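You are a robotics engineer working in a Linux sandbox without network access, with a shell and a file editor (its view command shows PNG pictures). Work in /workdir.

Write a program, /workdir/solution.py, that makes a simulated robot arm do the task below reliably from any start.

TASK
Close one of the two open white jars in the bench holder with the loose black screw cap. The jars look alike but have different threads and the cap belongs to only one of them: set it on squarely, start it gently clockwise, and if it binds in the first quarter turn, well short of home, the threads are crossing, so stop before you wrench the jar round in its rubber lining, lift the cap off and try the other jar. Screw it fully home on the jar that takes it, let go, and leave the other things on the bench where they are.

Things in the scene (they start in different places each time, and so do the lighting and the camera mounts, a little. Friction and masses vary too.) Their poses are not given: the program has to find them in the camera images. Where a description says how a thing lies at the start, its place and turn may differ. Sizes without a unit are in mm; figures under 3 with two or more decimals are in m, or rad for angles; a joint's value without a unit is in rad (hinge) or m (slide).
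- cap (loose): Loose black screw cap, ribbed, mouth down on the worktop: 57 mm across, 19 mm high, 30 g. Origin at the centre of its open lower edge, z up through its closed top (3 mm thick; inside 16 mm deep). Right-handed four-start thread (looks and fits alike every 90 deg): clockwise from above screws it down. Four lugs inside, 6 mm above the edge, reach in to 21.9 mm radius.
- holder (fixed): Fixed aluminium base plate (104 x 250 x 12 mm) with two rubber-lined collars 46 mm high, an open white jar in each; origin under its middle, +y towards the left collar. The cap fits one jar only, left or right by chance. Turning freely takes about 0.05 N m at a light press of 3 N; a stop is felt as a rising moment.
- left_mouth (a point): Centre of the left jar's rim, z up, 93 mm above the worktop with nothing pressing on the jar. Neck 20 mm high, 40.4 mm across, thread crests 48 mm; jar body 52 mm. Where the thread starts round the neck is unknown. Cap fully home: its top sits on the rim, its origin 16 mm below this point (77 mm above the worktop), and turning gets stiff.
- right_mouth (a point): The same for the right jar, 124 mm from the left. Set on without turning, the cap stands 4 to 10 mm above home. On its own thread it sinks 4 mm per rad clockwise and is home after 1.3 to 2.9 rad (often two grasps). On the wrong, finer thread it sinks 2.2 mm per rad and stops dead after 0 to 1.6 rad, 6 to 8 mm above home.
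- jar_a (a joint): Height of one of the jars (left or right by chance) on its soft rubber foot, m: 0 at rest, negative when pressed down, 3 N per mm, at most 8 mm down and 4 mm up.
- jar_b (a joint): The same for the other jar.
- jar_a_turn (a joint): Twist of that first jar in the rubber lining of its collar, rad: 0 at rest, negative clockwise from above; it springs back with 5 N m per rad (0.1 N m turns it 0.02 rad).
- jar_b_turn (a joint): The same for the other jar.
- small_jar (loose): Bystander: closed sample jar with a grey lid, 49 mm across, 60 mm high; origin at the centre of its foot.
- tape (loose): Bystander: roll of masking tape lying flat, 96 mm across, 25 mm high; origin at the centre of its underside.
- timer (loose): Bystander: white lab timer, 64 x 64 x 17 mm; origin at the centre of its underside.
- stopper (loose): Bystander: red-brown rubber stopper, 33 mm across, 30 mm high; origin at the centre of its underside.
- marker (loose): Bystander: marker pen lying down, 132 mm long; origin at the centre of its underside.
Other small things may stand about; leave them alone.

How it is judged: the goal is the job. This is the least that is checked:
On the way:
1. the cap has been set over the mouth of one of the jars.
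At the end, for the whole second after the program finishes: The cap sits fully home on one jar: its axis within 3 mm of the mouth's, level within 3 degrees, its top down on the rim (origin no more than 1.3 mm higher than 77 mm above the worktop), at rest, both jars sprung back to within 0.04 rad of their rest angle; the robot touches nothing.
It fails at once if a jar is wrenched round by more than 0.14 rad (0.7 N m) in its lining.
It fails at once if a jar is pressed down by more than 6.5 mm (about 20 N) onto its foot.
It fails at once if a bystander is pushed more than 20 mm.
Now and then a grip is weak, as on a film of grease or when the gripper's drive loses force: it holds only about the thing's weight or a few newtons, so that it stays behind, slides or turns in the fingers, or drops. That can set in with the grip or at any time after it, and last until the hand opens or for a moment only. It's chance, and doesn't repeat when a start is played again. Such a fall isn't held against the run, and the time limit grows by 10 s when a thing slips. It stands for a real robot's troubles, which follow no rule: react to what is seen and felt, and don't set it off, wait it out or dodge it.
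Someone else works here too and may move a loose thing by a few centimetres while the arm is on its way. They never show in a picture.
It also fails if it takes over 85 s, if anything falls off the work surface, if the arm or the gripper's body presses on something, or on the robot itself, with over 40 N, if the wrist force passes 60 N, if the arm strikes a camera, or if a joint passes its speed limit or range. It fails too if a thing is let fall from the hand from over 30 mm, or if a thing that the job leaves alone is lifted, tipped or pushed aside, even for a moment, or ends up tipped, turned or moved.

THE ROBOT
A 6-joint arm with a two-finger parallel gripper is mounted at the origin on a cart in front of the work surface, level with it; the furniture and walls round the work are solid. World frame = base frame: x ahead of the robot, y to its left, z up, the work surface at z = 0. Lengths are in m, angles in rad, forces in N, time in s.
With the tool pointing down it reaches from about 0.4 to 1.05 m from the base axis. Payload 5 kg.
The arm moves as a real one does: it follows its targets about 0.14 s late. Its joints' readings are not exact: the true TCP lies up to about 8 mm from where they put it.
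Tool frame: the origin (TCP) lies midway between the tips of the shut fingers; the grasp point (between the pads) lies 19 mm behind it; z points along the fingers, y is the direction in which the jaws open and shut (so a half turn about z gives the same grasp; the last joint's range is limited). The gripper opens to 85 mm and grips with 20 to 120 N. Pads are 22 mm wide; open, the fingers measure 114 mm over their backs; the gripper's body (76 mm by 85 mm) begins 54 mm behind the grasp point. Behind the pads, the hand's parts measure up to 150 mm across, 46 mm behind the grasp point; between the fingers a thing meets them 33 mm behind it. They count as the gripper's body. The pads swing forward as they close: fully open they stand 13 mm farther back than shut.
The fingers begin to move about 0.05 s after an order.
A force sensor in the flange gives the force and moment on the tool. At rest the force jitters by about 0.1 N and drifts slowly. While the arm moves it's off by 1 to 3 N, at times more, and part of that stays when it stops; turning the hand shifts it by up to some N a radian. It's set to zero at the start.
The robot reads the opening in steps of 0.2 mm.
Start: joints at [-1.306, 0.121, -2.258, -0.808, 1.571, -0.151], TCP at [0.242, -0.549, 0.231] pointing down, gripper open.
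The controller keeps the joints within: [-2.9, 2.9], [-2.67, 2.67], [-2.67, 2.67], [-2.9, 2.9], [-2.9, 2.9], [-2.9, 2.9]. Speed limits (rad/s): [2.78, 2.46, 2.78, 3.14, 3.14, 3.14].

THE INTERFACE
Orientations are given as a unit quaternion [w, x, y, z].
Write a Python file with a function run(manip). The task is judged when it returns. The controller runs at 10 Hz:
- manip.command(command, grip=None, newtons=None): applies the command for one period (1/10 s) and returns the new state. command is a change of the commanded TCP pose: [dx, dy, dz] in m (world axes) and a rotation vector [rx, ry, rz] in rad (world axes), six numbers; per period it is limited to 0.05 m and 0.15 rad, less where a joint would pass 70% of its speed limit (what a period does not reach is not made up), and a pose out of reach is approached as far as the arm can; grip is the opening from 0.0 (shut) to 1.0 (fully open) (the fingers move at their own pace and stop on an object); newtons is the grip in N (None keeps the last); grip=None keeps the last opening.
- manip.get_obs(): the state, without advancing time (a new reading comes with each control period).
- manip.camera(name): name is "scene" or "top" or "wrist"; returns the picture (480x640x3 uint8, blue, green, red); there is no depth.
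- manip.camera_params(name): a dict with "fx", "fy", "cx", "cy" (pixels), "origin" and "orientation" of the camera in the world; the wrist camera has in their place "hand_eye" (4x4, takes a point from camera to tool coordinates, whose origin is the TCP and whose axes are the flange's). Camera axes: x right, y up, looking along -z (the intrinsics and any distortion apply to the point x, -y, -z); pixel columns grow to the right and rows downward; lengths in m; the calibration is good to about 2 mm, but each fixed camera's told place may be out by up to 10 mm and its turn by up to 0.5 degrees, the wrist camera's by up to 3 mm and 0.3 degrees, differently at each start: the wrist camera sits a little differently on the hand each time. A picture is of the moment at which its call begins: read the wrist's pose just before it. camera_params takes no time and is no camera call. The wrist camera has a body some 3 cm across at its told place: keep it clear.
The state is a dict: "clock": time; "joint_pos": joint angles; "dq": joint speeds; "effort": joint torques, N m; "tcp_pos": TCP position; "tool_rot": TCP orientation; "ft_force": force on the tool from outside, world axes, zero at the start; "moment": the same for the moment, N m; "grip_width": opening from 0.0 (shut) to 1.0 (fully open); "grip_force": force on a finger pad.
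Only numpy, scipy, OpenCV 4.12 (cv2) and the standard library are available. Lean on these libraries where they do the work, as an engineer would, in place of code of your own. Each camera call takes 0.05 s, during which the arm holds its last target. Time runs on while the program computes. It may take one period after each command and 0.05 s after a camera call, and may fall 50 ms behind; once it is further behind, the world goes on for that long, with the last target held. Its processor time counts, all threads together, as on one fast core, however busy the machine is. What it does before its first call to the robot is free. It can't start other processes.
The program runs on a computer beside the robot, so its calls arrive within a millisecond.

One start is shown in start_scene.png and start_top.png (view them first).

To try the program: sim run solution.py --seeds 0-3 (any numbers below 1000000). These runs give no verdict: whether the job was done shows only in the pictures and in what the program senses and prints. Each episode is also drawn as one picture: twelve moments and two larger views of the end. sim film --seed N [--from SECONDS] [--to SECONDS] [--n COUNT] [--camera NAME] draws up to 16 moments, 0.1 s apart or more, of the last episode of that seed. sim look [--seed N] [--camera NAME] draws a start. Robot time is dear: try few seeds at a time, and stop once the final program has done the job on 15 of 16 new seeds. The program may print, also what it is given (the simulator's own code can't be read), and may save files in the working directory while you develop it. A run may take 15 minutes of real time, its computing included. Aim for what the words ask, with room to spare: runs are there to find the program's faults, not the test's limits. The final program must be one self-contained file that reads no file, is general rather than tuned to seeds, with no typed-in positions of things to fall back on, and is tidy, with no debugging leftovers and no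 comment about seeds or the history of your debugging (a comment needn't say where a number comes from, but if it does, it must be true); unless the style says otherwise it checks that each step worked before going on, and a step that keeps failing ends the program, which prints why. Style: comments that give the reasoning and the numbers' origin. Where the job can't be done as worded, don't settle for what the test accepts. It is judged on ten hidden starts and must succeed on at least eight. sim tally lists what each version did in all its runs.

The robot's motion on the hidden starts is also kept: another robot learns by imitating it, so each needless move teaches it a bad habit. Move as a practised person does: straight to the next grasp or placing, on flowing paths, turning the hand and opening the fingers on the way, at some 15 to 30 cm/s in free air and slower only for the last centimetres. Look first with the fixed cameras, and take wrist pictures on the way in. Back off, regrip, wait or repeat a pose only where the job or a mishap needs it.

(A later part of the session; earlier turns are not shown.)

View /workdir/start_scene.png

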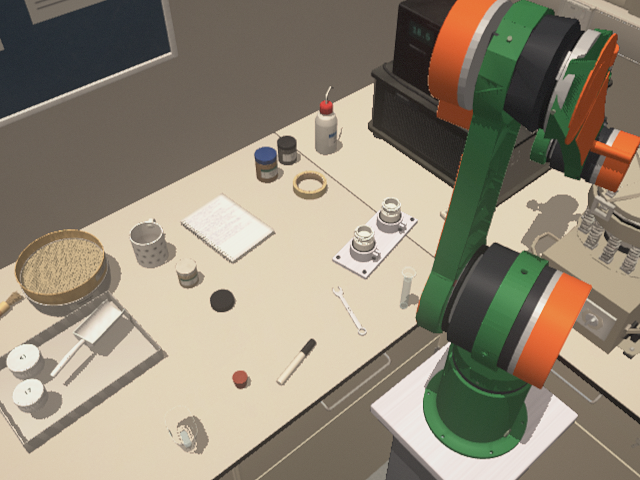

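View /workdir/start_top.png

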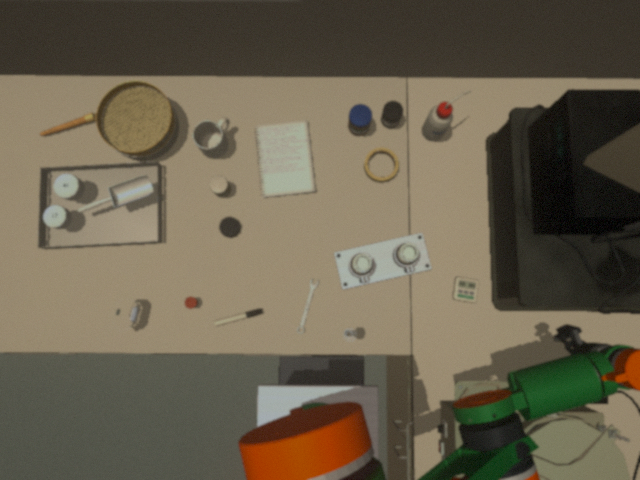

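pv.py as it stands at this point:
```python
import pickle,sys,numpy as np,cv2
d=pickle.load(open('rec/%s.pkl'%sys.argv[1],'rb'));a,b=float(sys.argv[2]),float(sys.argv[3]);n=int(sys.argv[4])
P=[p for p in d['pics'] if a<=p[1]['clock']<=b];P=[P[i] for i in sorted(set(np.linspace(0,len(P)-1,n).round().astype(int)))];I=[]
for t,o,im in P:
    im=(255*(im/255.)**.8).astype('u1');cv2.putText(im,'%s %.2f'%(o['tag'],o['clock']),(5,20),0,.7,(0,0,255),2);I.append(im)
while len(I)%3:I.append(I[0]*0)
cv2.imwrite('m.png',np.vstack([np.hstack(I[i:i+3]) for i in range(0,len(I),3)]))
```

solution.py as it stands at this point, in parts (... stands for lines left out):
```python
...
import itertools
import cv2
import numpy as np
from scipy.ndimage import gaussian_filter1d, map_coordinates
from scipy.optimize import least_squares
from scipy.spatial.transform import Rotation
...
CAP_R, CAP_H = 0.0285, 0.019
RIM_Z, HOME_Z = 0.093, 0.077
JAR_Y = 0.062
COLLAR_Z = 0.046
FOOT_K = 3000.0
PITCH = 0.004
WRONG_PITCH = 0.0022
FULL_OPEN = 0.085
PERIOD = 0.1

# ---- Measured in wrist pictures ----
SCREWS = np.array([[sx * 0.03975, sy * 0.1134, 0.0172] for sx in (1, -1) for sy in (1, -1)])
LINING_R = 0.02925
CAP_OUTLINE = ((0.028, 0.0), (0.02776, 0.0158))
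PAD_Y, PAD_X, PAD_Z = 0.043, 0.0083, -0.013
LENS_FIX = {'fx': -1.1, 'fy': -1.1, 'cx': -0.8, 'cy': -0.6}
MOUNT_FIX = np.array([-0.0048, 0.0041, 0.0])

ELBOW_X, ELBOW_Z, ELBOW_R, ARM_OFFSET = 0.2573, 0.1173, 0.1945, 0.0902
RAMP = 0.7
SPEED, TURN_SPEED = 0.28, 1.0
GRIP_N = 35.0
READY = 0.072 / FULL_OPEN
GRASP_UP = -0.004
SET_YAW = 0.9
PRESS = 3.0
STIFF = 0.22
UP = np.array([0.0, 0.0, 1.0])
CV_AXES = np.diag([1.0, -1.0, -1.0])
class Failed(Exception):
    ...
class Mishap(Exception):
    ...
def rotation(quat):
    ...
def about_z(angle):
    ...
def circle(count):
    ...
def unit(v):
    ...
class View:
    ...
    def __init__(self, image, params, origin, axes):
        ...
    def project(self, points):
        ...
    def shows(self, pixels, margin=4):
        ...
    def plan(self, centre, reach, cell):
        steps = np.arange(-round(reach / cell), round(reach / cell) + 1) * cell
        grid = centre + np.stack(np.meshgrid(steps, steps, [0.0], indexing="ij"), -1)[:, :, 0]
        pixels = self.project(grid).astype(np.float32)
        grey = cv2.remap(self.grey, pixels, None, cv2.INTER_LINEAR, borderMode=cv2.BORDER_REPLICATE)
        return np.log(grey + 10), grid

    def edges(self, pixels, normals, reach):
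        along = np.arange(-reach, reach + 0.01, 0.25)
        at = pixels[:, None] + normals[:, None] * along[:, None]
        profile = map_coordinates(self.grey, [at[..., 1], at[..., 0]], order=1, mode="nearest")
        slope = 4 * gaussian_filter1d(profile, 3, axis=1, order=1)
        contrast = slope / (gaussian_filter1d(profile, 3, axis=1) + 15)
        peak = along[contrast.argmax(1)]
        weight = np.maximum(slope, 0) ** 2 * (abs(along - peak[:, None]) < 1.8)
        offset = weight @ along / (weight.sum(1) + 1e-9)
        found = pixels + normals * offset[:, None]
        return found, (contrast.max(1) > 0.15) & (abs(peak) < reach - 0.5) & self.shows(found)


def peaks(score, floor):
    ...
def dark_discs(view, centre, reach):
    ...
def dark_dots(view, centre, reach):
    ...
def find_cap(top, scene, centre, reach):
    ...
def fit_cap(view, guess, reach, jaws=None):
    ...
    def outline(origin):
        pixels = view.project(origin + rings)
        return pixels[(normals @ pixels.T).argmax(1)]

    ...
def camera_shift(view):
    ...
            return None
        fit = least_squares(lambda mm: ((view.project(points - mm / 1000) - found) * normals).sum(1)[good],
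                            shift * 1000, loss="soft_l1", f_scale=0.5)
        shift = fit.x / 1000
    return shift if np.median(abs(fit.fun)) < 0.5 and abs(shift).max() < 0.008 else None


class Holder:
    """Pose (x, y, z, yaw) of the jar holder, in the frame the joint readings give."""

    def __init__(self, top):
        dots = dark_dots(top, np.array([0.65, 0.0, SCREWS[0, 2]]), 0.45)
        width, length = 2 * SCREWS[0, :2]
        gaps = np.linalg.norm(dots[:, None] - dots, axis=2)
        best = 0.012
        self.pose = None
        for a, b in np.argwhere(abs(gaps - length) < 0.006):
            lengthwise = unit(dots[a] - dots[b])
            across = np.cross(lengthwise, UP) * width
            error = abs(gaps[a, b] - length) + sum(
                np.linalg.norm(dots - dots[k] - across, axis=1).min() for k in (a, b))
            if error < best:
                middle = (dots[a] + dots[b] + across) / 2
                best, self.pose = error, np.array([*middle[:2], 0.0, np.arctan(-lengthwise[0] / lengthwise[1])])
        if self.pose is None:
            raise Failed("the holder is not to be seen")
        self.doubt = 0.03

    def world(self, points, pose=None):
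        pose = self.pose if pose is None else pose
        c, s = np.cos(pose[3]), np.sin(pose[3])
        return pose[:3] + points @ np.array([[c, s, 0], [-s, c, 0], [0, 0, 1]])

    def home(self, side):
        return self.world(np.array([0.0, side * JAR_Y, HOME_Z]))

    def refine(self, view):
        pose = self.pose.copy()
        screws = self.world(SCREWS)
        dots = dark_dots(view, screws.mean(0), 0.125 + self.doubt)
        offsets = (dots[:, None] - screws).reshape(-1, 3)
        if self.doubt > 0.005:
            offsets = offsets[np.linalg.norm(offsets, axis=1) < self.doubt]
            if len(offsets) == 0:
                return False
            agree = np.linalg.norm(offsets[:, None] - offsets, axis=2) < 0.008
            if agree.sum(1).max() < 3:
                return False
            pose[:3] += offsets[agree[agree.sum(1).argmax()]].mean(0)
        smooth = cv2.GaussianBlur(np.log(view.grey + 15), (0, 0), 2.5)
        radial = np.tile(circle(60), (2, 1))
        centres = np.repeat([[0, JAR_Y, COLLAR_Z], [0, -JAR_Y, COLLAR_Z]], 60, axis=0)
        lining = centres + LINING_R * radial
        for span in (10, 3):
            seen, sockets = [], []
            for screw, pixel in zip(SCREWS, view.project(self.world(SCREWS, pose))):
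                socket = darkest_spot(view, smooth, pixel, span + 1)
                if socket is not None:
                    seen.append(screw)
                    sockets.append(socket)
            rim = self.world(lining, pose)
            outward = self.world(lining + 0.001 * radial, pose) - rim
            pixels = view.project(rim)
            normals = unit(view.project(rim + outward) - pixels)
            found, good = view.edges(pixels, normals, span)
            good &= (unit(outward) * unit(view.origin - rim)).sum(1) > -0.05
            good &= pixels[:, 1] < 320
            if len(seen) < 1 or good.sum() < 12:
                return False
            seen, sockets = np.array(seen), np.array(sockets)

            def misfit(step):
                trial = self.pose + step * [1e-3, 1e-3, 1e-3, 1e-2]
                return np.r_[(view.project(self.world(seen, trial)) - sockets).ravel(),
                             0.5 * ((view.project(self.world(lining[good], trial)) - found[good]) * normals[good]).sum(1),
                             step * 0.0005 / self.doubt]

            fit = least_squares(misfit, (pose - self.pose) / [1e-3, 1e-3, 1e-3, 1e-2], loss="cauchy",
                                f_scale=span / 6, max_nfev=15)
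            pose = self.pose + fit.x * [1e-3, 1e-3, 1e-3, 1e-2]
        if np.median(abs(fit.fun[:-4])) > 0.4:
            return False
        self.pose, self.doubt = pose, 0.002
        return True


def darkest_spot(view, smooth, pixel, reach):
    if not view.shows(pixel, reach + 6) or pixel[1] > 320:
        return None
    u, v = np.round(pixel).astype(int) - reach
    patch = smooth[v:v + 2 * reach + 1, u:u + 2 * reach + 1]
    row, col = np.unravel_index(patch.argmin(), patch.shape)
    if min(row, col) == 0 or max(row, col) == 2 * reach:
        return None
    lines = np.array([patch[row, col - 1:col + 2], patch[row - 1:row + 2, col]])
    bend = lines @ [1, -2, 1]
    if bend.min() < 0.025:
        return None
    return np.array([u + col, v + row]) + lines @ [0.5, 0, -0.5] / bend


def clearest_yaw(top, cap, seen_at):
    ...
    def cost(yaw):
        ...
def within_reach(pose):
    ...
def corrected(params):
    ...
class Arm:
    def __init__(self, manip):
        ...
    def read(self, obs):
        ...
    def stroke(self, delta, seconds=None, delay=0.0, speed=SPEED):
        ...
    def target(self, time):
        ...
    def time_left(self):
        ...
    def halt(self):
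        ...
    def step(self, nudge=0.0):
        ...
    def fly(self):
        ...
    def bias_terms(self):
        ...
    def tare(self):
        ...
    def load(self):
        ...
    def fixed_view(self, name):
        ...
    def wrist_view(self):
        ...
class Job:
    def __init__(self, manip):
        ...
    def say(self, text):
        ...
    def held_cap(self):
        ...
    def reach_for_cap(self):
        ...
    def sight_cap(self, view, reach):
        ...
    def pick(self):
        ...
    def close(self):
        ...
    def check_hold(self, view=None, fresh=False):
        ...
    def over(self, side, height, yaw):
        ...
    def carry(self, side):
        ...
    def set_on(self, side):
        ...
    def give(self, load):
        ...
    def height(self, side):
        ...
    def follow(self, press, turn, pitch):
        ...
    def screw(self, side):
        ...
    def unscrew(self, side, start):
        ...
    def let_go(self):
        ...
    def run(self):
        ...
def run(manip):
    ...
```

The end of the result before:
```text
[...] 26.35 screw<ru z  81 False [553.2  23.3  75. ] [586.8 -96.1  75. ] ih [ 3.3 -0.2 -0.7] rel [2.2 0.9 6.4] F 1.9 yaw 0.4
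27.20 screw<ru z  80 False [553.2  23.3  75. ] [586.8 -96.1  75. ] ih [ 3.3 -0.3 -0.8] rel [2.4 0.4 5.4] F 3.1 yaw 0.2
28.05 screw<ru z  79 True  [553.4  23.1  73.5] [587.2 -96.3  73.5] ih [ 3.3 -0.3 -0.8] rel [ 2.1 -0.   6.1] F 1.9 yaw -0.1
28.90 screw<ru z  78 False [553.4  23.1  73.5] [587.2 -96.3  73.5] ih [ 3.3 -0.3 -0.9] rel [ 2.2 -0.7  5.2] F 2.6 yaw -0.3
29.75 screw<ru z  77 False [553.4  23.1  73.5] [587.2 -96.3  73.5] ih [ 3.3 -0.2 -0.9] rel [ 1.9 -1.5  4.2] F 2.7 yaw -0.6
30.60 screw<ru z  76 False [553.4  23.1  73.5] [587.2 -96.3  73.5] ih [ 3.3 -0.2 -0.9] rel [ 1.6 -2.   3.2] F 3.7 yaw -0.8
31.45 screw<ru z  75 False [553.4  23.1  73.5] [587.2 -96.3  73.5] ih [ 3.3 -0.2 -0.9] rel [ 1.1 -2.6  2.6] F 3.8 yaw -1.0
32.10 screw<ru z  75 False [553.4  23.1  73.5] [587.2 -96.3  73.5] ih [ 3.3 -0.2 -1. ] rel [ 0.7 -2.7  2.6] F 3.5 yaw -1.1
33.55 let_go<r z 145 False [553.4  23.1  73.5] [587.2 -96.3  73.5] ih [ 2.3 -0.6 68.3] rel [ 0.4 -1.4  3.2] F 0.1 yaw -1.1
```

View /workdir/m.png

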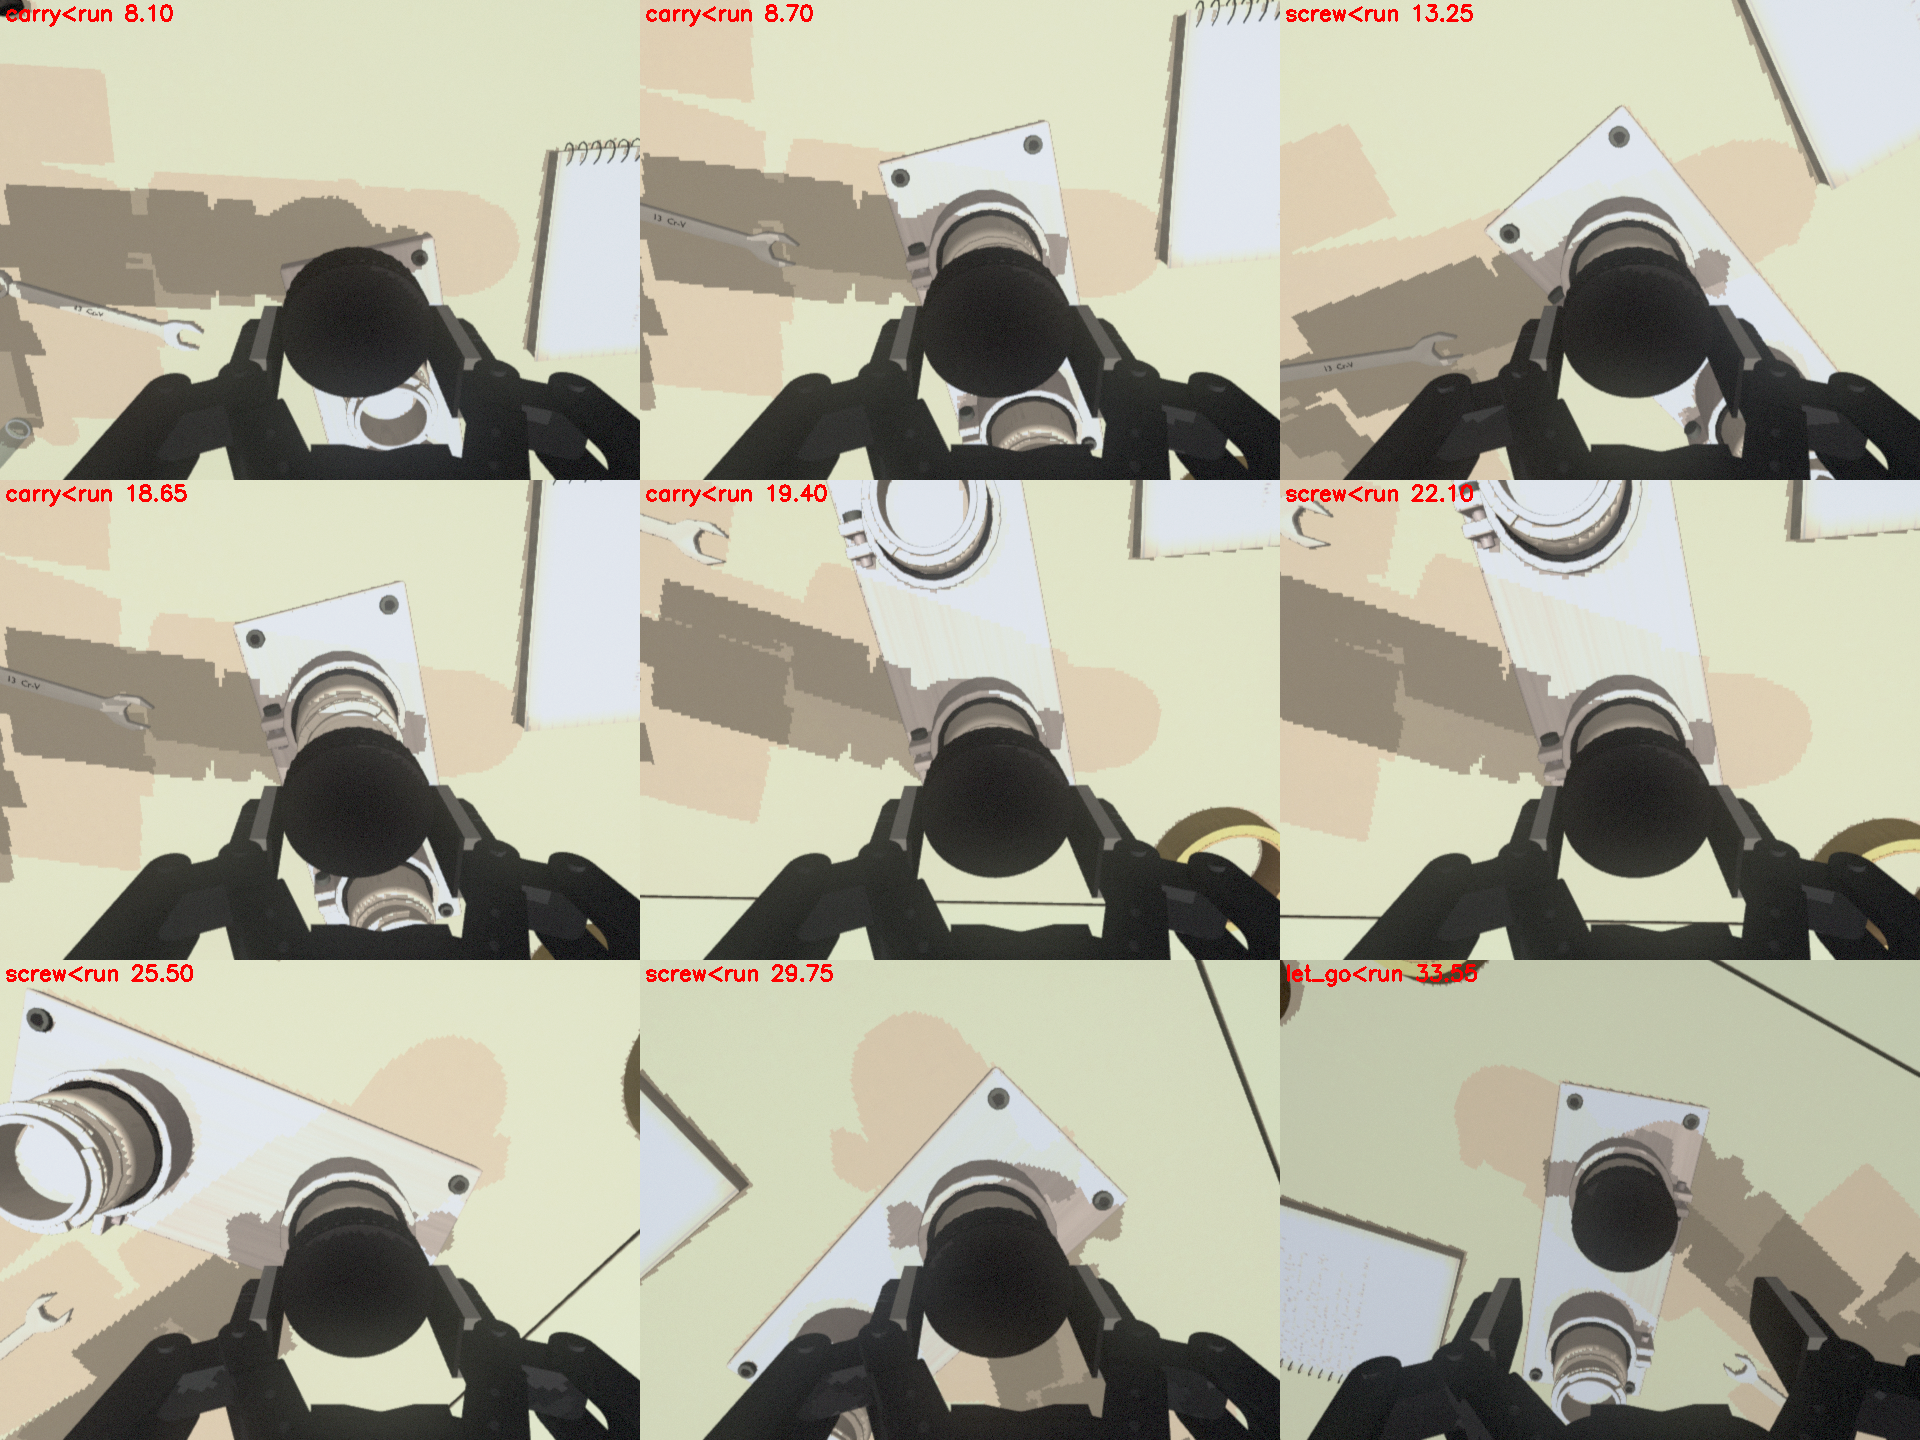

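```bash
cd /workdir; python3 - <<'E'
s=open('solution.py').read()
a=s.index("class Holder:");b=s.index("def darkest_spot")
s=s[:a]+'''class Holder:
    """Pose of the jar holder (position, rotation vector) in the frame the joint readings give."""

    def __init__(self, top):
        dots = dark_dots(top, np.array([0.65, 0.0, SCREWS[0, 2]]), 0.45)
        width, length = 2 * SCREWS[0, :2]
        gaps = np.linalg.norm(dots[:, None] - dots, axis=2)
        best, self.pose = 0.012, None
        for a, b in np.argwhere(abs(gaps - length) < 0.006):
            lengthwise = unit(dots[a] - dots[b])
            across = np.cross(lengthwise, UP) * width
            error = abs(gaps[a, b] - length) + sum(
                np.linalg.norm(dots - dots[k] - across, axis=1).min() for k in (a, b))
            if error < best:
                middle = (dots[a] + dots[b] + across) / 2
                best, self.pose = error, np.array([*middle[:2], 0, 0, 0, np.arctan(-lengthwise[0] / lengthwise[1])])
        if self.pose is None:
            raise Failed("the holder is not to be seen")
        self.sightings = []

    def world(self, points, pose=None):
        pose = self.pose if pose is None else pose
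        return pose[:3] + points @ Rotation.from_euler("xyz", pose[3:]).as_matrix().T

    def home(self, side):
        return self.world(np.array([0.0, side * JAR_Y, HOME_Z]))

    def refine(self, view):
        pose = self.pose.copy()
        if not self.sightings:
            screws = self.world(SCREWS)
            offsets = (dark_dots(view, screws.mean(0), 0.16)[:, None] - screws).reshape(-1, 3)
            offsets = offsets[np.linalg.norm(offsets, axis=1) < 0.04]
            agree = np.linalg.norm(offsets[:, None] - offsets, axis=2) < 0.009
            if agree.sum(1).max(initial=0) < 3:
                return False
            pose[:3] += offsets[agree[agree.sum(1).argmax()]].mean(0)
        for reach in (9, 3):
            sighting = self.landmarks(view, pose, reach)
            if len(sighting) < 15:
                return False
            pose, misfit = self.fit(self.sightings + [sighting], pose, view.origin, reach / 6)
        if np.median(abs(misfit[-len(sighting):])) > 0.5:
            return False
        self.pose = pose
        self.sightings = self.sightings[:2] + self.sightings[2:][-7:] + [sighting]
        return True

    def landmarks(self, view, pose, reach):
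        radial = np.tile(circle(72), (2, 1))
        points = np.repeat([[0, JAR_Y, COLLAR_Z], [0, -JAR_Y, COLLAR_Z]], 72, axis=0) + LINING_R * radial
        rim, inner = self.world(points, pose), self.world(points - LINING_WIDTH * radial, pose)
        pixels = view.project(rim)
        band = pixels - view.project(inner)
        normals = unit(band)
        found, good = view.edges(pixels, normals, reach)
        good &= (unit(rim - inner) * unit(view.origin - rim)).sum(1) > 0
        good &= view.sample(found - band - 2.5 * normals) > 1.4 * view.sample(found - band / 2) + 5
        rows = [np.c_[points, found, 0.5 * normals][good]]
        smooth = cv2.GaussianBlur(np.log(view.grey + 15), (0, 0), 2.5)
        for screw, pixel in zip(SCREWS, view.project(self.world(SCREWS, pose))):
            socket = darkest_spot(view, smooth, pixel, reach + 1)
            if socket is not None:
                rows.append([[*screw, *socket, *axis] for axis in np.eye(2)])
        rows = np.vstack(rows)
        camera = np.r_[view.origin, (view.axes @ view.K.T).ravel()]
        return np.c_[rows, np.tile(camera, (len(rows), 1))]

    def fit(self, sightings, start, here, tolerance):
        points, found, normals, origins, lenses = np.split(np.vstack(sightings), [3, 5, 7, 10], axis=1)
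        lenses = lenses.reshape(-1, 3, 3)
        weight = 1 / (1 + np.linalg.norm(origins - here, axis=1) / 0.04)

        def misfit(milli):
            p = np.einsum("ni,nij->nj", self.world(points, milli / 1000) - origins, lenses)
            return np.r_[milli[3:5] / 25, weight * ((p[:, :2] / p[:, 2:] - found) * normals).sum(1)]

        fit = least_squares(misfit, start * 1000, loss="cauchy", f_scale=tolerance, max_nfev=8, ftol=1e-4)
        return fit.x / 1000, fit.fun


'''+s[b:]
s=s.replace('''    def edges(self, pixels''','''    def sample(self, pixels):
        return map_coordinates(self.grey, [pixels[..., 1], pixels[..., 0]], order=1, mode="nearest")

    def edges(self, pixels''')
s=s.replace('''        at = pixels[:, None] + normals[:, None] * along[:, None]
        profile = map_coordinates(self.grey, [at[..., 1], at[..., 0]], order=1, mode="nearest")
''','''        profile = self.sample(pixels[:, None] + normals[:, None] * along[:, None])
''').replace("LINING_R = 0.02925","LINING_R, LINING_WIDTH = 0.02925, 0.00325").replace("bend.min() < 0.025","bend.min() < 0.015")
open('solution.py','w').write(s)
E
cat > cal4.py <<'E'
from solution import *
import pickle,sys,glob,time
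np.set_printoptions(precision=2,suppress=True,linewidth=220)
names=sys.argv[1:];runs=[]
def padpts(g): return np.array([[x,s*g[0],PAD_Z*1e3] for s in(1,-1) for x in np.linspace(-6,3,6)]+[[g[1],s*y,PAD_Z*1e3] for s in(1,-1) for y in np.linspace(45.5,48.5,6)])*1e-3
def capobs(v,c0,jaws):
    rings=np.vstack([r*circle(120)+z*UP for r,z in CAP_OUTLINE]);N=circle(45)[:,:2]
    if jaws: N=N[abs(N[:,0])<.75]
    px=v.project(c0+rings);f,g=v.edges(px[(N@px.T).argmax(1)],N,3);return f[g],N[g]
for n in names:
    d=pickle.load(open('rec/%s.pkl'%n,'rb'));wp=corrected(d['P']['wrist']);H=wp['hand_eye']
    S=[camera_shift(View(im,wp,H[:3,3],H[:3,:3])) for c,o,im in d['pics'] if c=='wrist' and o['grip_width']>.99];sh=np.median([s for s in S if s is not None],0)
    tp=d['P']['top'];h=Holder(View(d['pics'][0][2],tp,tp['origin'],rotation(tp['orientation'])))
    fr=[];caps=[];pads=[];seat=[];nf=0;tt=[]
    for c,o,im in d['pics']:
        if c!='wrist':continue
        R=rotation(o['tool_rot']);v=View(im,wp,o['tcp_pos']+R@(H[:3,3]+sh),R@H[:3,:3])
        if o['grip_width']>.99 and len(pads)<12:
            vt=View(im,wp,H[:3,3]+sh,H[:3,:3]);P=padpts([43,8.3]);out=np.repeat([[0,-1,0],[0,1,0],[1,0,0],[1,0,0]],6,axis=0)
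            t=unit(vt.project(P+.001*np.cross(out,UP))-vt.project(P));nn=t[:,::-1]*[1,-1];nn*=np.sign(((vt.project(P+.001*out)-vt.project(P))*nn).sum(1))[:,None]
            f,g=vt.edges(vt.project(P),nn,3);pads.append(np.where(g[:,None],f,np.nan));padn=nn
        if o['tag'].startswith('pick'):
            c0=fit_cap(v,o['cap'],12) if o['tcp_pos'][2]<.17 else None
            if c0 is not None: caps.append((o,R,*capobs(v,c0,0),c0))
            continue
        sd=min((1,-1),key=lambda s:np.linalg.norm((o['tcp_pos']-h.home(s))[:2]))
        if np.linalg.norm((o['tcp_pos']-h.home(sd))[:2])>.12: continue
        t=time.process_time();ok=h.refine(v);tt.append(time.process_time()-t)
        if ok: fr.append((o,R,h.sightings[-1]))
        else: nf+=1
        if o['tag'].startswith(('screw','let_go')) and n!='10599':
            held=o['grip_width']<.9
            c0=fit_cap(v,o['tcp_pos']+R@o['in_hand'] if held else h.home(sd),12,R[:,1] if held else None)
            if c0 is not None: seat.append([o,R,*capobs(v,c0,held),sd,(c0-h.home(sd))[2]*1e3,held])
    caps=caps[-8:];caps=[c for c in caps if np.linalg.norm((c[4]-caps[-1][4])[:2])<.004]
    runs.append(dict(fr=fr,caps=caps,seat=seat,pads=np.nanmedian(pads,0),padn=padn,x0=np.r_[sh*1e3,0,0,0,h.pose*1e3,caps[-1][4]*1e3,[s[5] for s in seat]]))
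    print(n,len(fr),nf,len(caps),len(seat),np.mean(tt),np.max(tt))
gn='f cx cy sx sy sz rr rz pady padx r0 r1 z1 z0 cbias rbias rx ry rzz'.split()
g0=np.array([0,0,0,39.75,113.4,17.2,29.25,46,43,8.3,28.4,28.4,18.,0,0,0,0,0,0]);gs=np.array([2,1,1,1,1,5,5,2,1,5,1,1,1,.01,1,.01,10,10,10]);G=len(g0)
C=circle(120)
def rr(g,x,r,sp=False):
    A=Rotation.from_rotvec((x[3:6]+g[16:19])*1e-3).as_matrix()@H[:3,:3]@CV_AXES;t=H[:3,3]+x[:3]*1e-3
    def pr(P,p,R):
        c=((P-p)@R-t)@A;return c[:,:2]/c[:,2:]*(wp['fx']+g[0])+[wp['cx']+g[1],wp['cy']+g[2]]
    Rh=Rotation.from_euler('xyz',x[9:12]*1e-3).as_matrix();out=[];o2=[];o3=[]
    for o,R,s in r['fr']:
        P=s[:,:3]*1e3;m=P[:,2]<30;ctr=np.c_[0*P[:,0],np.sign(P[:,1])*62]
        Q=np.where(m[:,None],np.c_[np.sign(P[:,:2])*g[3:5],0*m+g[5]],np.c_[ctr+(P[:,:2]-ctr)*g[6]/LINING_R/1e3,0*m+g[7]])
        out.append((.4 if o['tcp_pos'][2]>.2 else 1)*((pr(x[6:9]*1e-3+Q*1e-3@Rh.T,o['tcp_pos'],R)-s[:,3:5])*s[:,5:7]).sum(1))
    rings=np.vstack([g[10]*C+g[13]*UP,g[11]*C+g[12]*UP])*1e-3@Rh.T
    for o,R,f,N,_ in r['caps']:
        o2.append(.4*((pr(x[12:15]*1e-3+rings,o['tcp_pos'],R)@N.T).max(0)+g[14]-(f*N).sum(1)))
    for k,(o,R,f,N,sd,_,held) in enumerate(r['seat']):
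        c=x[6:9]*1e-3+Rh@[0,sd*.062,.077+x[15+k]*1e-3]
        o3.append(.15*((pr(c+rings,o['tcp_pos'],R)@N.T).max(0)+g[14]-(f*N).sum(1)))
    if r['seat']:
        o3.append(np.array([x[-1],x[-2]+r['seat'][-2][0]['load'][2]/3])*2)
    out.append(np.nan_to_num(((pr(padpts(g[8:10]),0,np.eye(3))-r['pads'])*r['padn']).sum(1)))
    if sp: return [np.median(abs(np.concatenate(k))) for k in(out,o2,o3) if k]
    return np.r_[np.concatenate(out+o2+o3),x[:3]/2*.3,x[3:6]/2*.3,x[9:11]/8*.3]
ix=np.cumsum([G]+[len(r['x0']) for r in runs])
def res(p): return np.concatenate([(p[:G]-g0)/gs*.3]+[rr(p[:G],p[ix[i]:ix[i+1]],r) for i,r in enumerate(runs)])
p=np.concatenate([g0]+[r['x0'] for r in runs])
from scipy.linalg import block_diag
ln=[len(rr(g0,r['x0'],r)) for r in runs];sp=block_diag(np.ones((G,G)),*[np.ones((l,len(r['x0']))) for l,r in zip(ln,runs)]);sp[:,:G]=1
from scipy.optimize._numdiff import approx_derivative,group_columns
gr=group_columns(sp)
fit=least_squares(res,p,jac=lambda p:approx_derivative(res,p,method='2-point',abs_step=1e-4,sparsity=(sp,gr)).toarray(),loss='soft_l1',f_scale=.3,max_nfev=25,x_scale='jac');p=fit.x
print(dict(zip(gn,p[:G].round(2).tolist())))
for i,r in enumerate(runs):print(names[i],p[ix[i]:ix[i+1]],np.array(rr(p[:G],p[ix[i]:ix[i+1]],r,1)))
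E
time OMP_NUM_THREADS=1 python3 cal4.py 16674 64965 10599 95069
```

```text
16674 22 2 8 3 0.017780627875 0.02467219900000006
64965 35 1 8 18 0.019488677805555545 0.027949631000000252
10599 29 0 8 0 0.019295935896551767 0.024415400000000087
95069 35 4 8 20 0.01884278217948724 0.02754688700000063
{'f': 0.98, 'cx': -0.21, 'cy': -0.67, 'sx': 39.74, 'sy': 113.41, 'sz': 17.44, 'rr': 29.33, 'rz': 45.78, 'pady': 43.2, 'padx': 7.82, 'r0': 29.36, 'r1': 28.91, 'z1': 16.71, 'z0': 0.0, 'cbias': -1.65, 'rbias': 0.0, 'rx': 1.58, 'ry': 1.32, 'rzz': -1.17}
16674 [   0.81   -1.25   -0.77   -1.51   -0.11    2.14  474.28 -111.23   -1.66    7.58    9.53 -603.69  412.95  168.37   -1.92    4.22   -1.11    0.01] [0.14 0.09 0.07]
64965 [  0.24   1.85  -1.18   0.89  -0.14  -0.53 560.7   -1.55  -2.72   9.93   6.36 478.98 636.37 211.44  -3.14   7.54   6.66   7.27   6.49   5.68   5.24   4.6    4.92   4.95   3.65   3.32   1.7    0.89  -0.03  -0.82  -1.33
  -1.33   0.03] [0.13 0.07 0.07]
10599 [ -1.07  -0.68  -0.49  -0.97   0.05  -2.35 545.25 -68.69  -2.39  11.38   0.5  144.36 457.83 179.95  -1.98] [0.12 0.1 ]
95069 [ -1.34   0.01  -4.25   1.77   0.25   0.55 569.55 -36.33  -2.54   9.01   7.44 274.61 458.21 288.22  -1.92   9.91   6.58   5.54   4.95   4.82   4.76  10.4    7.71   5.66   5.16   4.62   4.07   3.27   2.43   1.38   0.24
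  -0.78  -1.71  -1.23   0.02] [0.11 0.1  0.06]

real	0m23.583s
user	0m23.188s
sys	0m0.535s
```

```bash
cd /workdir; python3 - <<'E'
s=open('solution.py').read()
s=s.replace("0.1134, 0.0172]","0.1134, 0.0176]").replace("= 0.02925,","= 0.0293,").replace("((0.028, 0.0), (0.02776, 0.0158))","((0.02936, 0.0), (0.0289, 0.0167))\nEDGE_BIAS = 1.65")
s=s.replace("0.043, 0.0083,","0.0432, 0.0078,").replace("{'fx': -1.1, 'fy': -1.1, 'cx': -0.8, 'cy': -0.6}","{'fx': 0, 'fy': 0, 'cx': -1.0, 'cy': -1.3}").replace("-0.0048, 0.0041, 0.0]","-0.0032, 0.0054, -0.0012]")
s=s.replace("return pixels[(normals @ pixels.T).argmax(1)]","return pixels[(normals @ pixels.T).argmax(1)] - EDGE_BIAS * normals")
open('solution.py','w').write(s)
E
python3 rep.py 10599 64965| grep -v "carry.*False"|cut -c1-150; cat > tilt.py <<'E'
from solution import *
import pickle,sys
np.set_printoptions(precision=1,suppress=True,linewidth=220)
for n in sys.argv[1:]:
    d=pickle.load(open('rec/%s.pkl'%n,'rb'));wp=corrected(d['P']['wrist']);H=wp['hand_eye']
    S=[camera_shift(View(im,wp,H[:3,3],H[:3,:3])) for c,o,im in d['pics'] if c=='wrist' and o['grip_width']>.99];sh=np.median([s for s in S if s is not None],0)
    I=[]
    for c,o,im in [p for p in d['pics'] if p[1].get('in_hand') is not None and p[1]['grip_width']<.9][::3]:
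        v=View(im,wp,CV_AXES@(H[:3,3]+sh),CV_AXES@H[:3,:3]);c0=fit_cap(v,CV_AXES@o['in_hand'],10,np.array([0,1,0]))
        if c0 is None: continue
        rings=np.vstack([r*circle(120)+z*UP for r,z in CAP_OUTLINE]);N=circle(120)[:,:2];N=N[abs(N[:,0])<.9]
        def ol(x):
            px=v.project(x[:3]/1e3+Rotation.from_rotvec([0,x[3]/100,0]).apply(rings));return px[(N@px.T).argmax(1)]-EDGE_BIAS*N
        x=np.r_[c0*1e3,0];f,g=v.edges(ol(x),N,4)
        r=least_squares(lambda x:((ol(x)-f)*N).sum(1)[g],x,loss='cauchy',f_scale=.3)
        print(n,'%.2f'%o['clock'],c0*1e3,r.x,np.median(abs(r.fun)).round(2),g.sum())
        I.append(cv2.resize((255*np.clip(im[230:430,260:460]/90.,0,1)**.7).astype('u1'),None,fx=2,fy=2))
    if n==sys.argv[1]:cv2.imwrite('m.png',np.vstack([np.hstack(I[:4]),np.hstack(I[4:8])]))
E
python3 tilt.py 10599 64965
```

View /workdir/m.png

```text
10599 [-1.  -0.4 -0.5] 13 1
 1.40 reach_fo z 245 False [540.4 -14.7  77. ] [ 559.  -137.3   77. ]
 1.75 reach_fo z 250 False [540.4 -14.7  77. ] [ 559.  -137.3   77. ]
 2.10 reach_fo z 255 True  [536.5  -7.2  74.3] [ 554.2 -129.9   74. ]
 2.45 reach_fo z 254 True  [536.5  -7.6  73.2] [ 554.1 -130.3   72.6]
 3.60 pick<run z 106  [457.7 180.1  -2.2]
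 3.75 pick<run z  80  [457.7 179.8  -2.3]
 3.90 pick<run z  63  [457.7 179.7  -2.4]
 4.05 pick<run z  53  [457.7 179.7  -2.3]
 4.20 pick<run z  48  [457.7 179.6  -2.4]
 4.35 pick<run z  41  [457.7 179.6  -2.3]
 4.50 pick<run z  31  [457.7 179.6  -2.4]
 5.55 close<pi z   0 False [536.5  -7.6  73.2] [ 554.1 -130.3   72.6] ih [ 1.  -0.   2.1] rel [-78.  187.  -75.1] F 4.9 yaw 0.9
 6.65 carry<ru z 107 True  [536.2  -7.4  75.6] [ 554.4 -130.1   75.1] ih [ 0.8 -0.   1.9] rel [-67.  165.5  29.5] F -0.6 yaw 0.9
 6.80 carry<ru z 115 True  [536.3  -7.6  75.6] [ 554.5 -130.2   74.9] ih [ 0.9 -0.   1.8] rel [-58.7 142.4  37.9] F -1.7 yaw 0.9
 6.95 carry<ru z 115 True  [536.2  -7.7  75.5] [ 554.5 -130.3   74.8] ih [0.9 0.  1.8] rel [-46.4 111.3  37.6] F -1.8 yaw 0.9
 7.10 carry<ru z 113 True  [536.2  -7.9  75.3] [ 554.5 -130.5   74.3] ih [ 1.  -0.   1.7] rel [-32.1  75.2  36.2] F -1.8 yaw 0.9
 7.25 carry<ru z 113 True  [536.2  -8.   75.1] [ 554.2 -130.7   74.1] ih [1.  0.  1.7] rel [-19.2  44.1  36.4] F -0.9 yaw 0.9
 7.40 carry<ru z 114 True  [536.2  -8.3  74.7] [ 554.  -131.    73.7] ih [ 0.9 -0.   1.8] rel [-9.6 21.5 37.2] F -1.7 yaw 0.9
 7.55 carry<ru z 112 True  [536.4  -8.4  74.4] [ 554.2 -131.1   73.6] ih [ 0.9 -0.   1.8] rel [-3.5  7.7 36.3] F -1.6 yaw 0.9
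 7.70 carry<ru z 109 True  [536.4  -8.4  74.5] [ 554.2 -131.1   73.6] ih [0.9 0.  1.7] rel [-1.7  2.  32.5] F -0.9 yaw 0.9
 7.85 carry<ru z 106 True  [536.5  -8.4  74.6] [ 554.2 -131.1   73.6] ih [ 0.9 -0.   1.8] rel [-1.6  1.4 29.8] F -1.0 yaw 0.9
 8.00 carry<ru z 104 True  [536.5  -8.4  74.6] [ 554.2 -131.1   73.5] ih [ 0.9 -0.   1.7] rel [-1.   1.3 27.8] F -1.0 yaw 0.9
 8.15 carry<ru z 102 True  [536.5  -8.4  74.7] [ 554.1 -131.1   73.5] ih [0.9 0.  1.8] rel [-0.8  1.  25.3] F -1.1 yaw 0.9
 8.30 carry<ru z 100 True  [536.5  -8.4  74.8] [ 554.1 -131.1   73.6] ih [0.9 0.  1.7] rel [-0.9  0.8 23.9] F -1.0 yaw 0.9
 8.45 carry<ru z 101 True  [536.6  -8.4  74.8] [ 554.2 -131.1   73.6] ih [ 0.9 -0.   1.8] rel [-0.6  0.5 24.1] F -1.3 yaw 0.9
11.00 screw<ru z  83 True  [536.6  -8.4  74.8] [ 554.1 -131.1   73.5] ih [ 1.6 -0.3 -2.2] rel [-0.3  1.4 10.1] F 1.0 yaw 0.9
11.85 screw<ru z  81 True  [536.6  -8.3  74.8] [ 554.2 -131.1   73.6] ih [ 3.1 -0.3 -4.5] rel [ 1.1  2.1 10.3] F 0.6 yaw 0.7
12.60 screw<ru z  79 True  [536.7  -8.4  74.9] [ 554.1 -131.1   73.5] ih [ 3.3 -0.2 -4.5] rel [1.7 1.7 9.1] F 3.9 yaw 0.5
14.45 carry<ru z 100 True  [536.6  -8.3  74.8] [ 554.1 -131.1   73.5] ih [ 3.2 -0.3 -4.4] rel [ 1.6 -8.  29.8] F -0.5 yaw 0.9
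14.60 carry<ru z 104 True  [536.6  -8.3  74.9] [ 554.1 -131.    73.6] ih [ 3.2 -0.5 -4.4] rel [  4.  -23.1  33.7] F 0.2 yaw 0.9
14.75 carry<ru z 108 True  [536.6  -8.3  75.1] [ 554.2 -131.    73.6] ih [ 3.1 -0.4 -4.3] rel [  7.6 -46.7  37. ] F 0.2 yaw 0.9
14.90 carry<ru z 110 True  [536.7  -8.2  75.2] [ 554.1 -131.    73.7] ih [ 3.2 -0.4 -4.4] rel [-5.5 49.  40.9] F -0.2 yaw 0.9
15.05 carry<ru z 109 True  [536.7  -8.2  75.1] [ 554.2 -131.    73.6] ih [ 3.  -0.4 -4.2] rel [-2.8 24.7 39.6] F 0.0 yaw 0.9
15.20 carry<ru z 107 True  [536.6  -8.1  75. ] [ 554.2 -130.9   73.5] ih [ 3.1 -0.3 -4.1] rel [-0.8  8.6 37.5] F 1.5 yaw 0.9
15.35 carry<ru z 103 True  [536.6  -8.   74.7] [ 554.1 -130.8   73.5] ih [ 3.2 -0.3 -4.3] rel [-0.2  1.6 34.3] F -0.1 yaw 0.9
15.50 carry<ru z 100 True  [536.5  -7.9  74.4] [ 554.1 -130.6   73.4] ih [ 3.2 -0.3 -4.4] rel [-0.3  0.8 30.8] F -0.1 yaw 0.9
15.65 carry<ru z  97 True  [536.4  -7.8  73.9] [ 554.  -130.5   73.3] ih [ 3.2 -0.3 -4.3] rel [-0.3  0.7 27.6] F 1.0 yaw 0.9
17.50 screw<ru z  83 True  [536.4  -7.7  73.8] [ 554.  -130.5   73.3] ih [ 3.2 -0.3 -4.3] rel [ 0.3  0.4 13.8] F 1.1 yaw 0.9
18.35 screw<ru z  82 True  [536.4  -7.7  73.8] [ 554.  -130.4   73.5] ih [ 3.1 -0.4 -4.2] rel [ 0.1  0.2 12.7] F 1.2 yaw 0.7
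19.20 screw<ru z  80 True  [536.5  -7.6  73.9] [ 554.1 -130.4   73.6] ih [ 3.2 -0.3 -4.4] rel [ 0.2  0.1 10.6] F 2.9 yaw 0.4
20.05 screw<ru z  79 True  [536.4  -7.7  74. ] [ 554.1 -130.4   73.6] ih [ 3.4 -0.1 -4.4] rel [ 0.4 -0.3  9.9] F 3.3 yaw 0.2
20.60 screw<ru z  78 True  [536.4  -7.6  73.9] [ 554.  -130.4   73.6] ih [ 3.2 -0.3 -4.2] rel [ 0.2 -0.   9.1] F 4.0 yaw 0.1
23.45 let_go<r z 157 True  [536.4  -7.7  74. ] [ 554.  -130.5   73.3] ih [ 2.3 -1.  77.7] rel [-0.2 -0.4  6.4] F -0.5 yaw 0.9
64965 [ 0.4  1.8 -1.2] 14 1
 1.40 reach_fo z 244 False [529.   68.3  77. ] [585.7 -41.9  77. ]
 1.75 reach_fo z 248 False [529.   68.3  77. ] [585.7 -41.9  77. ]
 2.10 reach_fo z 252 False [529.   68.3  77. ] [585.7 -41.9  77. ]
 2.45 reach_fo z 258 True  [532.7  53.5  73.3] [589.8 -56.6  72.1]
 2.80 reach_fo z 252 True  [532.4  53.4  74.2] [589.6 -56.6  73.2]
 4.05 pick<run z 105  [636.6 211.8  -2.5]
 4.20 pick<run z  81  [636.5 211.6  -3. ]
 4.35 pick<run z  64  [636.6 211.5  -3.2]
 4.50 pick<run z  55  [636.5 211.4  -3.3]
 4.65 pick<run z  48  [636.6 211.4  -3.4]
 4.80 pick<run z  41  [636.5 211.3  -3.4]
 4.95 pick<run z  30  [636.5 211.2  -3.5]
 6.10 close<pi z  -1 False [532.4  53.4  74.2] [589.6 -56.6  73.2] ih [1.2 0.  2.3] rel [105.  157.6 -77.5] F 8.1 yaw 1.4
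 7.65 carry<ru z 114 True  [533.   53.1  74.5] [590.1 -56.9  74. ] ih [1.1 0.  2.5] rel [37.6 59.3 36.6] F -0.4 yaw 1.4
 7.80 carry<ru z 114 True  [533.2  52.9  74.9] [590.1 -57.3  73.5] ih [1.2 0.  2.2] rel [19.9 33.7 36.7] F 1.0 yaw 1.4
 7.95 carry<ru z 114 True  [533.1  52.9  74.8] [590.  -57.2  73.4] ih [1.2 0.1 2.3] rel [ 8.4 15.4 36.5] F 0.7 yaw 1.4
 8.10 carry<ru z 111 True  [533.   52.9  74.8] [590.  -57.2  73.4] ih [1.2 0.1 2.3] rel [ 1.6  5.  33.9] F 0.2 yaw 1.4
 8.25 carry<ru z 107 True  [533.   53.   74.7] [590.  -57.2  73.4] ih [1.2 0.1 2.3] rel [-0.9  1.7 30.2] F -0.5 yaw 1.4
 8.40 carry<ru z 104 True  [533.   53.   74.7] [590.  -57.1  73.4] ih [1.2 0.1 2.3] rel [-1.6  1.7 27.3] F -0.0 yaw 1.4
 8.55 carry<ru z 103 True  [533.   53.   74.7] [590.  -57.1  73.4] ih [1.2 0.  2.3] rel [-1.6  1.7 26.1] F 0.1 yaw 1.4
11.20 screw<ru z  86 True  [533.   53.   74.8] [590.  -57.1  73.4] ih [1.2 0.1 2.2] rel [-0.1  1.2  9.2] F -0.5 yaw 1.4
12.05 screw<ru z  85 True  [533.   53.   74.7] [590.  -57.2  73.4] ih [1.2 0.1 2.2] rel [0.2 0.8 7.9] F 4.2 yaw 1.2
12.90 screw<ru z  85 True  [533.   52.9  74.5] [590.  -57.2  73.3] ih [1.2 0.1 2.2] rel [0.5 0.5 8.5] F 1.4 yaw 0.9
13.75 screw<ru z  84 True  [533.   52.9  74.4] [590.  -57.2  73.3] ih [1.1 0.1 2.3] rel [0.6 0.4 7.8] F 2.1 yaw 0.7
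14.60 screw<ru z  84 True  [533.1  52.9  74.5] [590.  -57.3  73.2] ih [1.2 0.1 2.2] rel [0.6 0.2 6.9] F 2.7 yaw 0.4
15.45 screw<ru z  83 True  [533.1  52.8  74.3] [590.  -57.4  73.1] ih [1.2 0.1 2.2] rel [0.5 0.  6.5] F 3.6 yaw 0.2
16.30 screw<ru z  82 True  [533.   52.7  74.2] [590.  -57.4  72.9] ih [1.2 0.1 2.3] rel [0.4 0.1 5.8] F 3.9 yaw -0.0
17.15 screw<ru z  82 True  [533.   52.7  74. ] [590.  -57.4  72.8] ih [ 1.2 -0.   2. ] rel [0.4 0.1 6.3] F 3.0 yaw -0.3
17.40 screw<ru z  82 True  [532.9  52.6  73.9] [590.  -57.5  72.7] ih [1.2 0.  2. ] rel [0.4 0.2 6.4] F 2.5 yaw -0.3
21.15 carry<ru z 110 True  [533.1  52.9  74.3] [590.  -57.2  73.2] ih [1.2 0.1 2.3] rel [ 2.9 -8.7 33.3] F -1.9 yaw 1.4
21.30 carry<ru z 115 True  [533.1  53.   74.4] [590.  -57.2  73.2] ih [1.2 0.1 2.3] rel [ 11.5 -22.4  37.9] F 0.3 yaw 1.4
21.45 carry<ru z 118 True  [533.2  53.   74.5] [590.1 -57.2  73.2] ih [1.1 0.  2.4] rel [ 22.  -43.2  41.1] F 0.3 yaw 1.4
21.60 carry<ru z 120 True  [533.2  52.9  74.6] [590.2 -57.2  73.2] ih [1.2 0.1 2.3] rel [-21.6  43.2  44.7] F 0.1 yaw 1.4
21.75 carry<ru z 118 True  [533.1  53.   74.3] [590.2 -57.1  73.2] ih [1.2 0.  2.4] rel [-11.7  22.   42.3] F -0.1 yaw 1.4
21.90 carry<ru z 116 True  [533.1  53.1  74.4] [590.2 -57.   73.3] ih [1.2 0.  2.4] rel [-4.6  7.8 40.4] F 0.2 yaw 1.4
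22.05 carry<ru z 113 True  [533.2  53.2  74.5] [590.3 -56.9  73.3] ih [1.2 0.  2.3] rel [-1.6  1.8 37.8] F -0.3 yaw 1.4
22.20 carry<ru z 110 True  [533.2  53.3  74.6] [590.3 -56.8  73.4] ih [1.2 0.  2.4] rel [-1.2  1.1 34.7] F -0.0 yaw 1.4
22.35 carry<ru z 107 True  [533.2  53.3  74.6] [590.3 -56.8  73.3] ih [1.2 0.  2.4] rel [-1.2  1.1 31.7] F 0.5 yaw 1.4
25.60 screw<ru z  81 True  [533.1  53.3  74.5] [590.2 -56.8  73.4] ih [1.2 0.1 2.4] rel [-0.3  0.7  5.1] F 1.1 yaw 1.4
26.45 screw<ru z  80 True  [533.1  53.3  74.4] [590.2 -56.8  73.2] ih [1.1 0.1 2.4] rel [-0.4  0.6  4.6] F 0.3 yaw 1.2
27.30 screw<ru z  78 True  [533.   53.   74.5] [590.  -57.   72.9] ih [1.1 0.1 2.4] rel [-0.3  0.8  2.9] F 2.7 yaw 0.9
28.15 screw<ru z  77 True  [532.9  53.   74.4] [590.  -57.1  72.8] ih [1.1 0.  2.5] rel [-0.3  0.6  1.8] F 3.5 yaw 0.7
29.00 screw<ru z  76 True  [532.8  53.   74.3] [589.9 -57.1  72.8] ih [1.1 0.1 2.5] rel [0.1 0.6 1. ] F 3.8 yaw 0.4
29.85 screw<ru z  76 True  [532.8  53.2  74.2] [590.  -56.8  73.3] ih [1.2 0.1 2.4] rel [ 0.3  0.2 -0.1] F 2.4 yaw 0.2
30.70 screw<ru z  75 True  [532.8  53.2  74.2] [590.  -56.8  73.4] ih [1.2 0.1 2.2] rel [ 0.4 -0.1 -0.7] F 3.7 yaw -0.0
31.35 screw<ru z  75 True  [532.7  53.2  74.2] [590.  -56.8  73.5] ih [1.2 0.  2. ] rel [ 0.4 -0.1 -0.7] F 4.1 yaw -0.1
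32.80 let_go<r z 145 True  [532.7  53.2  74. ] [590.  -56.7  73.6] ih [ 1.  -0.1 70.9] rel [0.  0.2 0.2] F 0.1 yaw -0.1
10599 5.55 [ 1.1  0.  -2. ] [ 0.8 -0.1 -2.4  1.7] 0.16 85
10599 6.50 [ 1.   0.  -1.6] [ 0.7 -0.  -2.1  1.7] 0.14 86
10599 6.95 [ 1.   0.  -1.7] [ 0.6 -0.1 -2.3  2.5] 0.15 86
10599 7.40 [ 1.   0.  -1.7] [ 0.6 -0.1 -2.3  2.3] 0.13 85
10599 7.85 [ 0.9  0.  -1.8] [ 0.6 -0.1 -2.3  2.2] 0.13 86
10599 8.30 [ 1.   0.  -1.7] [ 0.6 -0.1 -2.3  2.2] 0.13 86
10599 11.85 [3.1 0.3 4.5] [ 0.7 -0.1  1.1 16.8] 0.2 84
10599 14.60 [3.  0.4 4.1] [ 0.8 -0.1  1.  15.8] 0.27 85
10599 15.05 [2.9 0.4 4. ] [ 0.6 -0.1  0.8 16.9] 0.25 83
10599 15.50 [3.  0.4 4. ] [ 0.8 -0.1  1.  15.6] 0.28 86
10599 18.35 [3.1 0.3 4.1] [ 0.5 -0.1  0.7 18.7] 0.19 85
10599 20.60 [3.2 0.3 4.2] [ 0.6 -0.1  0.7 18. ] 0.13 85
64965 6.10 [ 1.2 -0.  -2.3] [ 0.9 -0.1 -2.8  1.7] 0.13 85
64965 7.05 [ 1.1 -0.1 -2.4] [ 0.8 -0.1 -3.   2.1] 0.14 85
64965 7.50 [ 1.1 -0.1 -2.4] [ 0.9 -0.  -2.7  1.1] 0.14 84
64965 7.95 [ 1.2 -0.1 -2.3] [ 0.9 -0.1 -2.8  2. ] 0.13 83
64965 8.40 [ 1.2 -0.1 -2.3] [ 1.  -0.1 -2.7  1.5] 0.11 85
64965 12.05 [ 1.2 -0.1 -2.2] [ 0.7 -0.1 -2.9  2.7] 0.09 80
64965 14.60 [ 1.2 -0.1 -2.2] [ 0.7 -0.1 -2.9  2.5] 0.13 80
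64965 17.15 [ 1.2 -0.  -2. ] [ 0.6 -0.1 -2.8  3.2] 0.15 79
64965 21.30 [ 1.2 -0.1 -2.3] [ 0.9 -0.1 -2.8  1.9] 0.13 84
64965 21.75 [ 1.2 -0.1 -2.4] [ 0.8 -0.1 -2.9  2.1] 0.14 83
64965 22.20 [ 1.2 -0.1 -2.4] [ 0.8 -0.1 -2.9  2. ] 0.12 85
64965 26.45 [ 1.1 -0.1 -2.3] [ 0.7 -0.1 -3.   2.3] 0.12 80
64965 29.00 [ 1.1 -0.1 -2.4] [ 0.9 -0.1 -2.8  1.5] 0.12 80
64965 31.35 [ 1.2 -0.  -2. ] [ 0.8 -0.1 -2.7  2.5] 0.14 78
```

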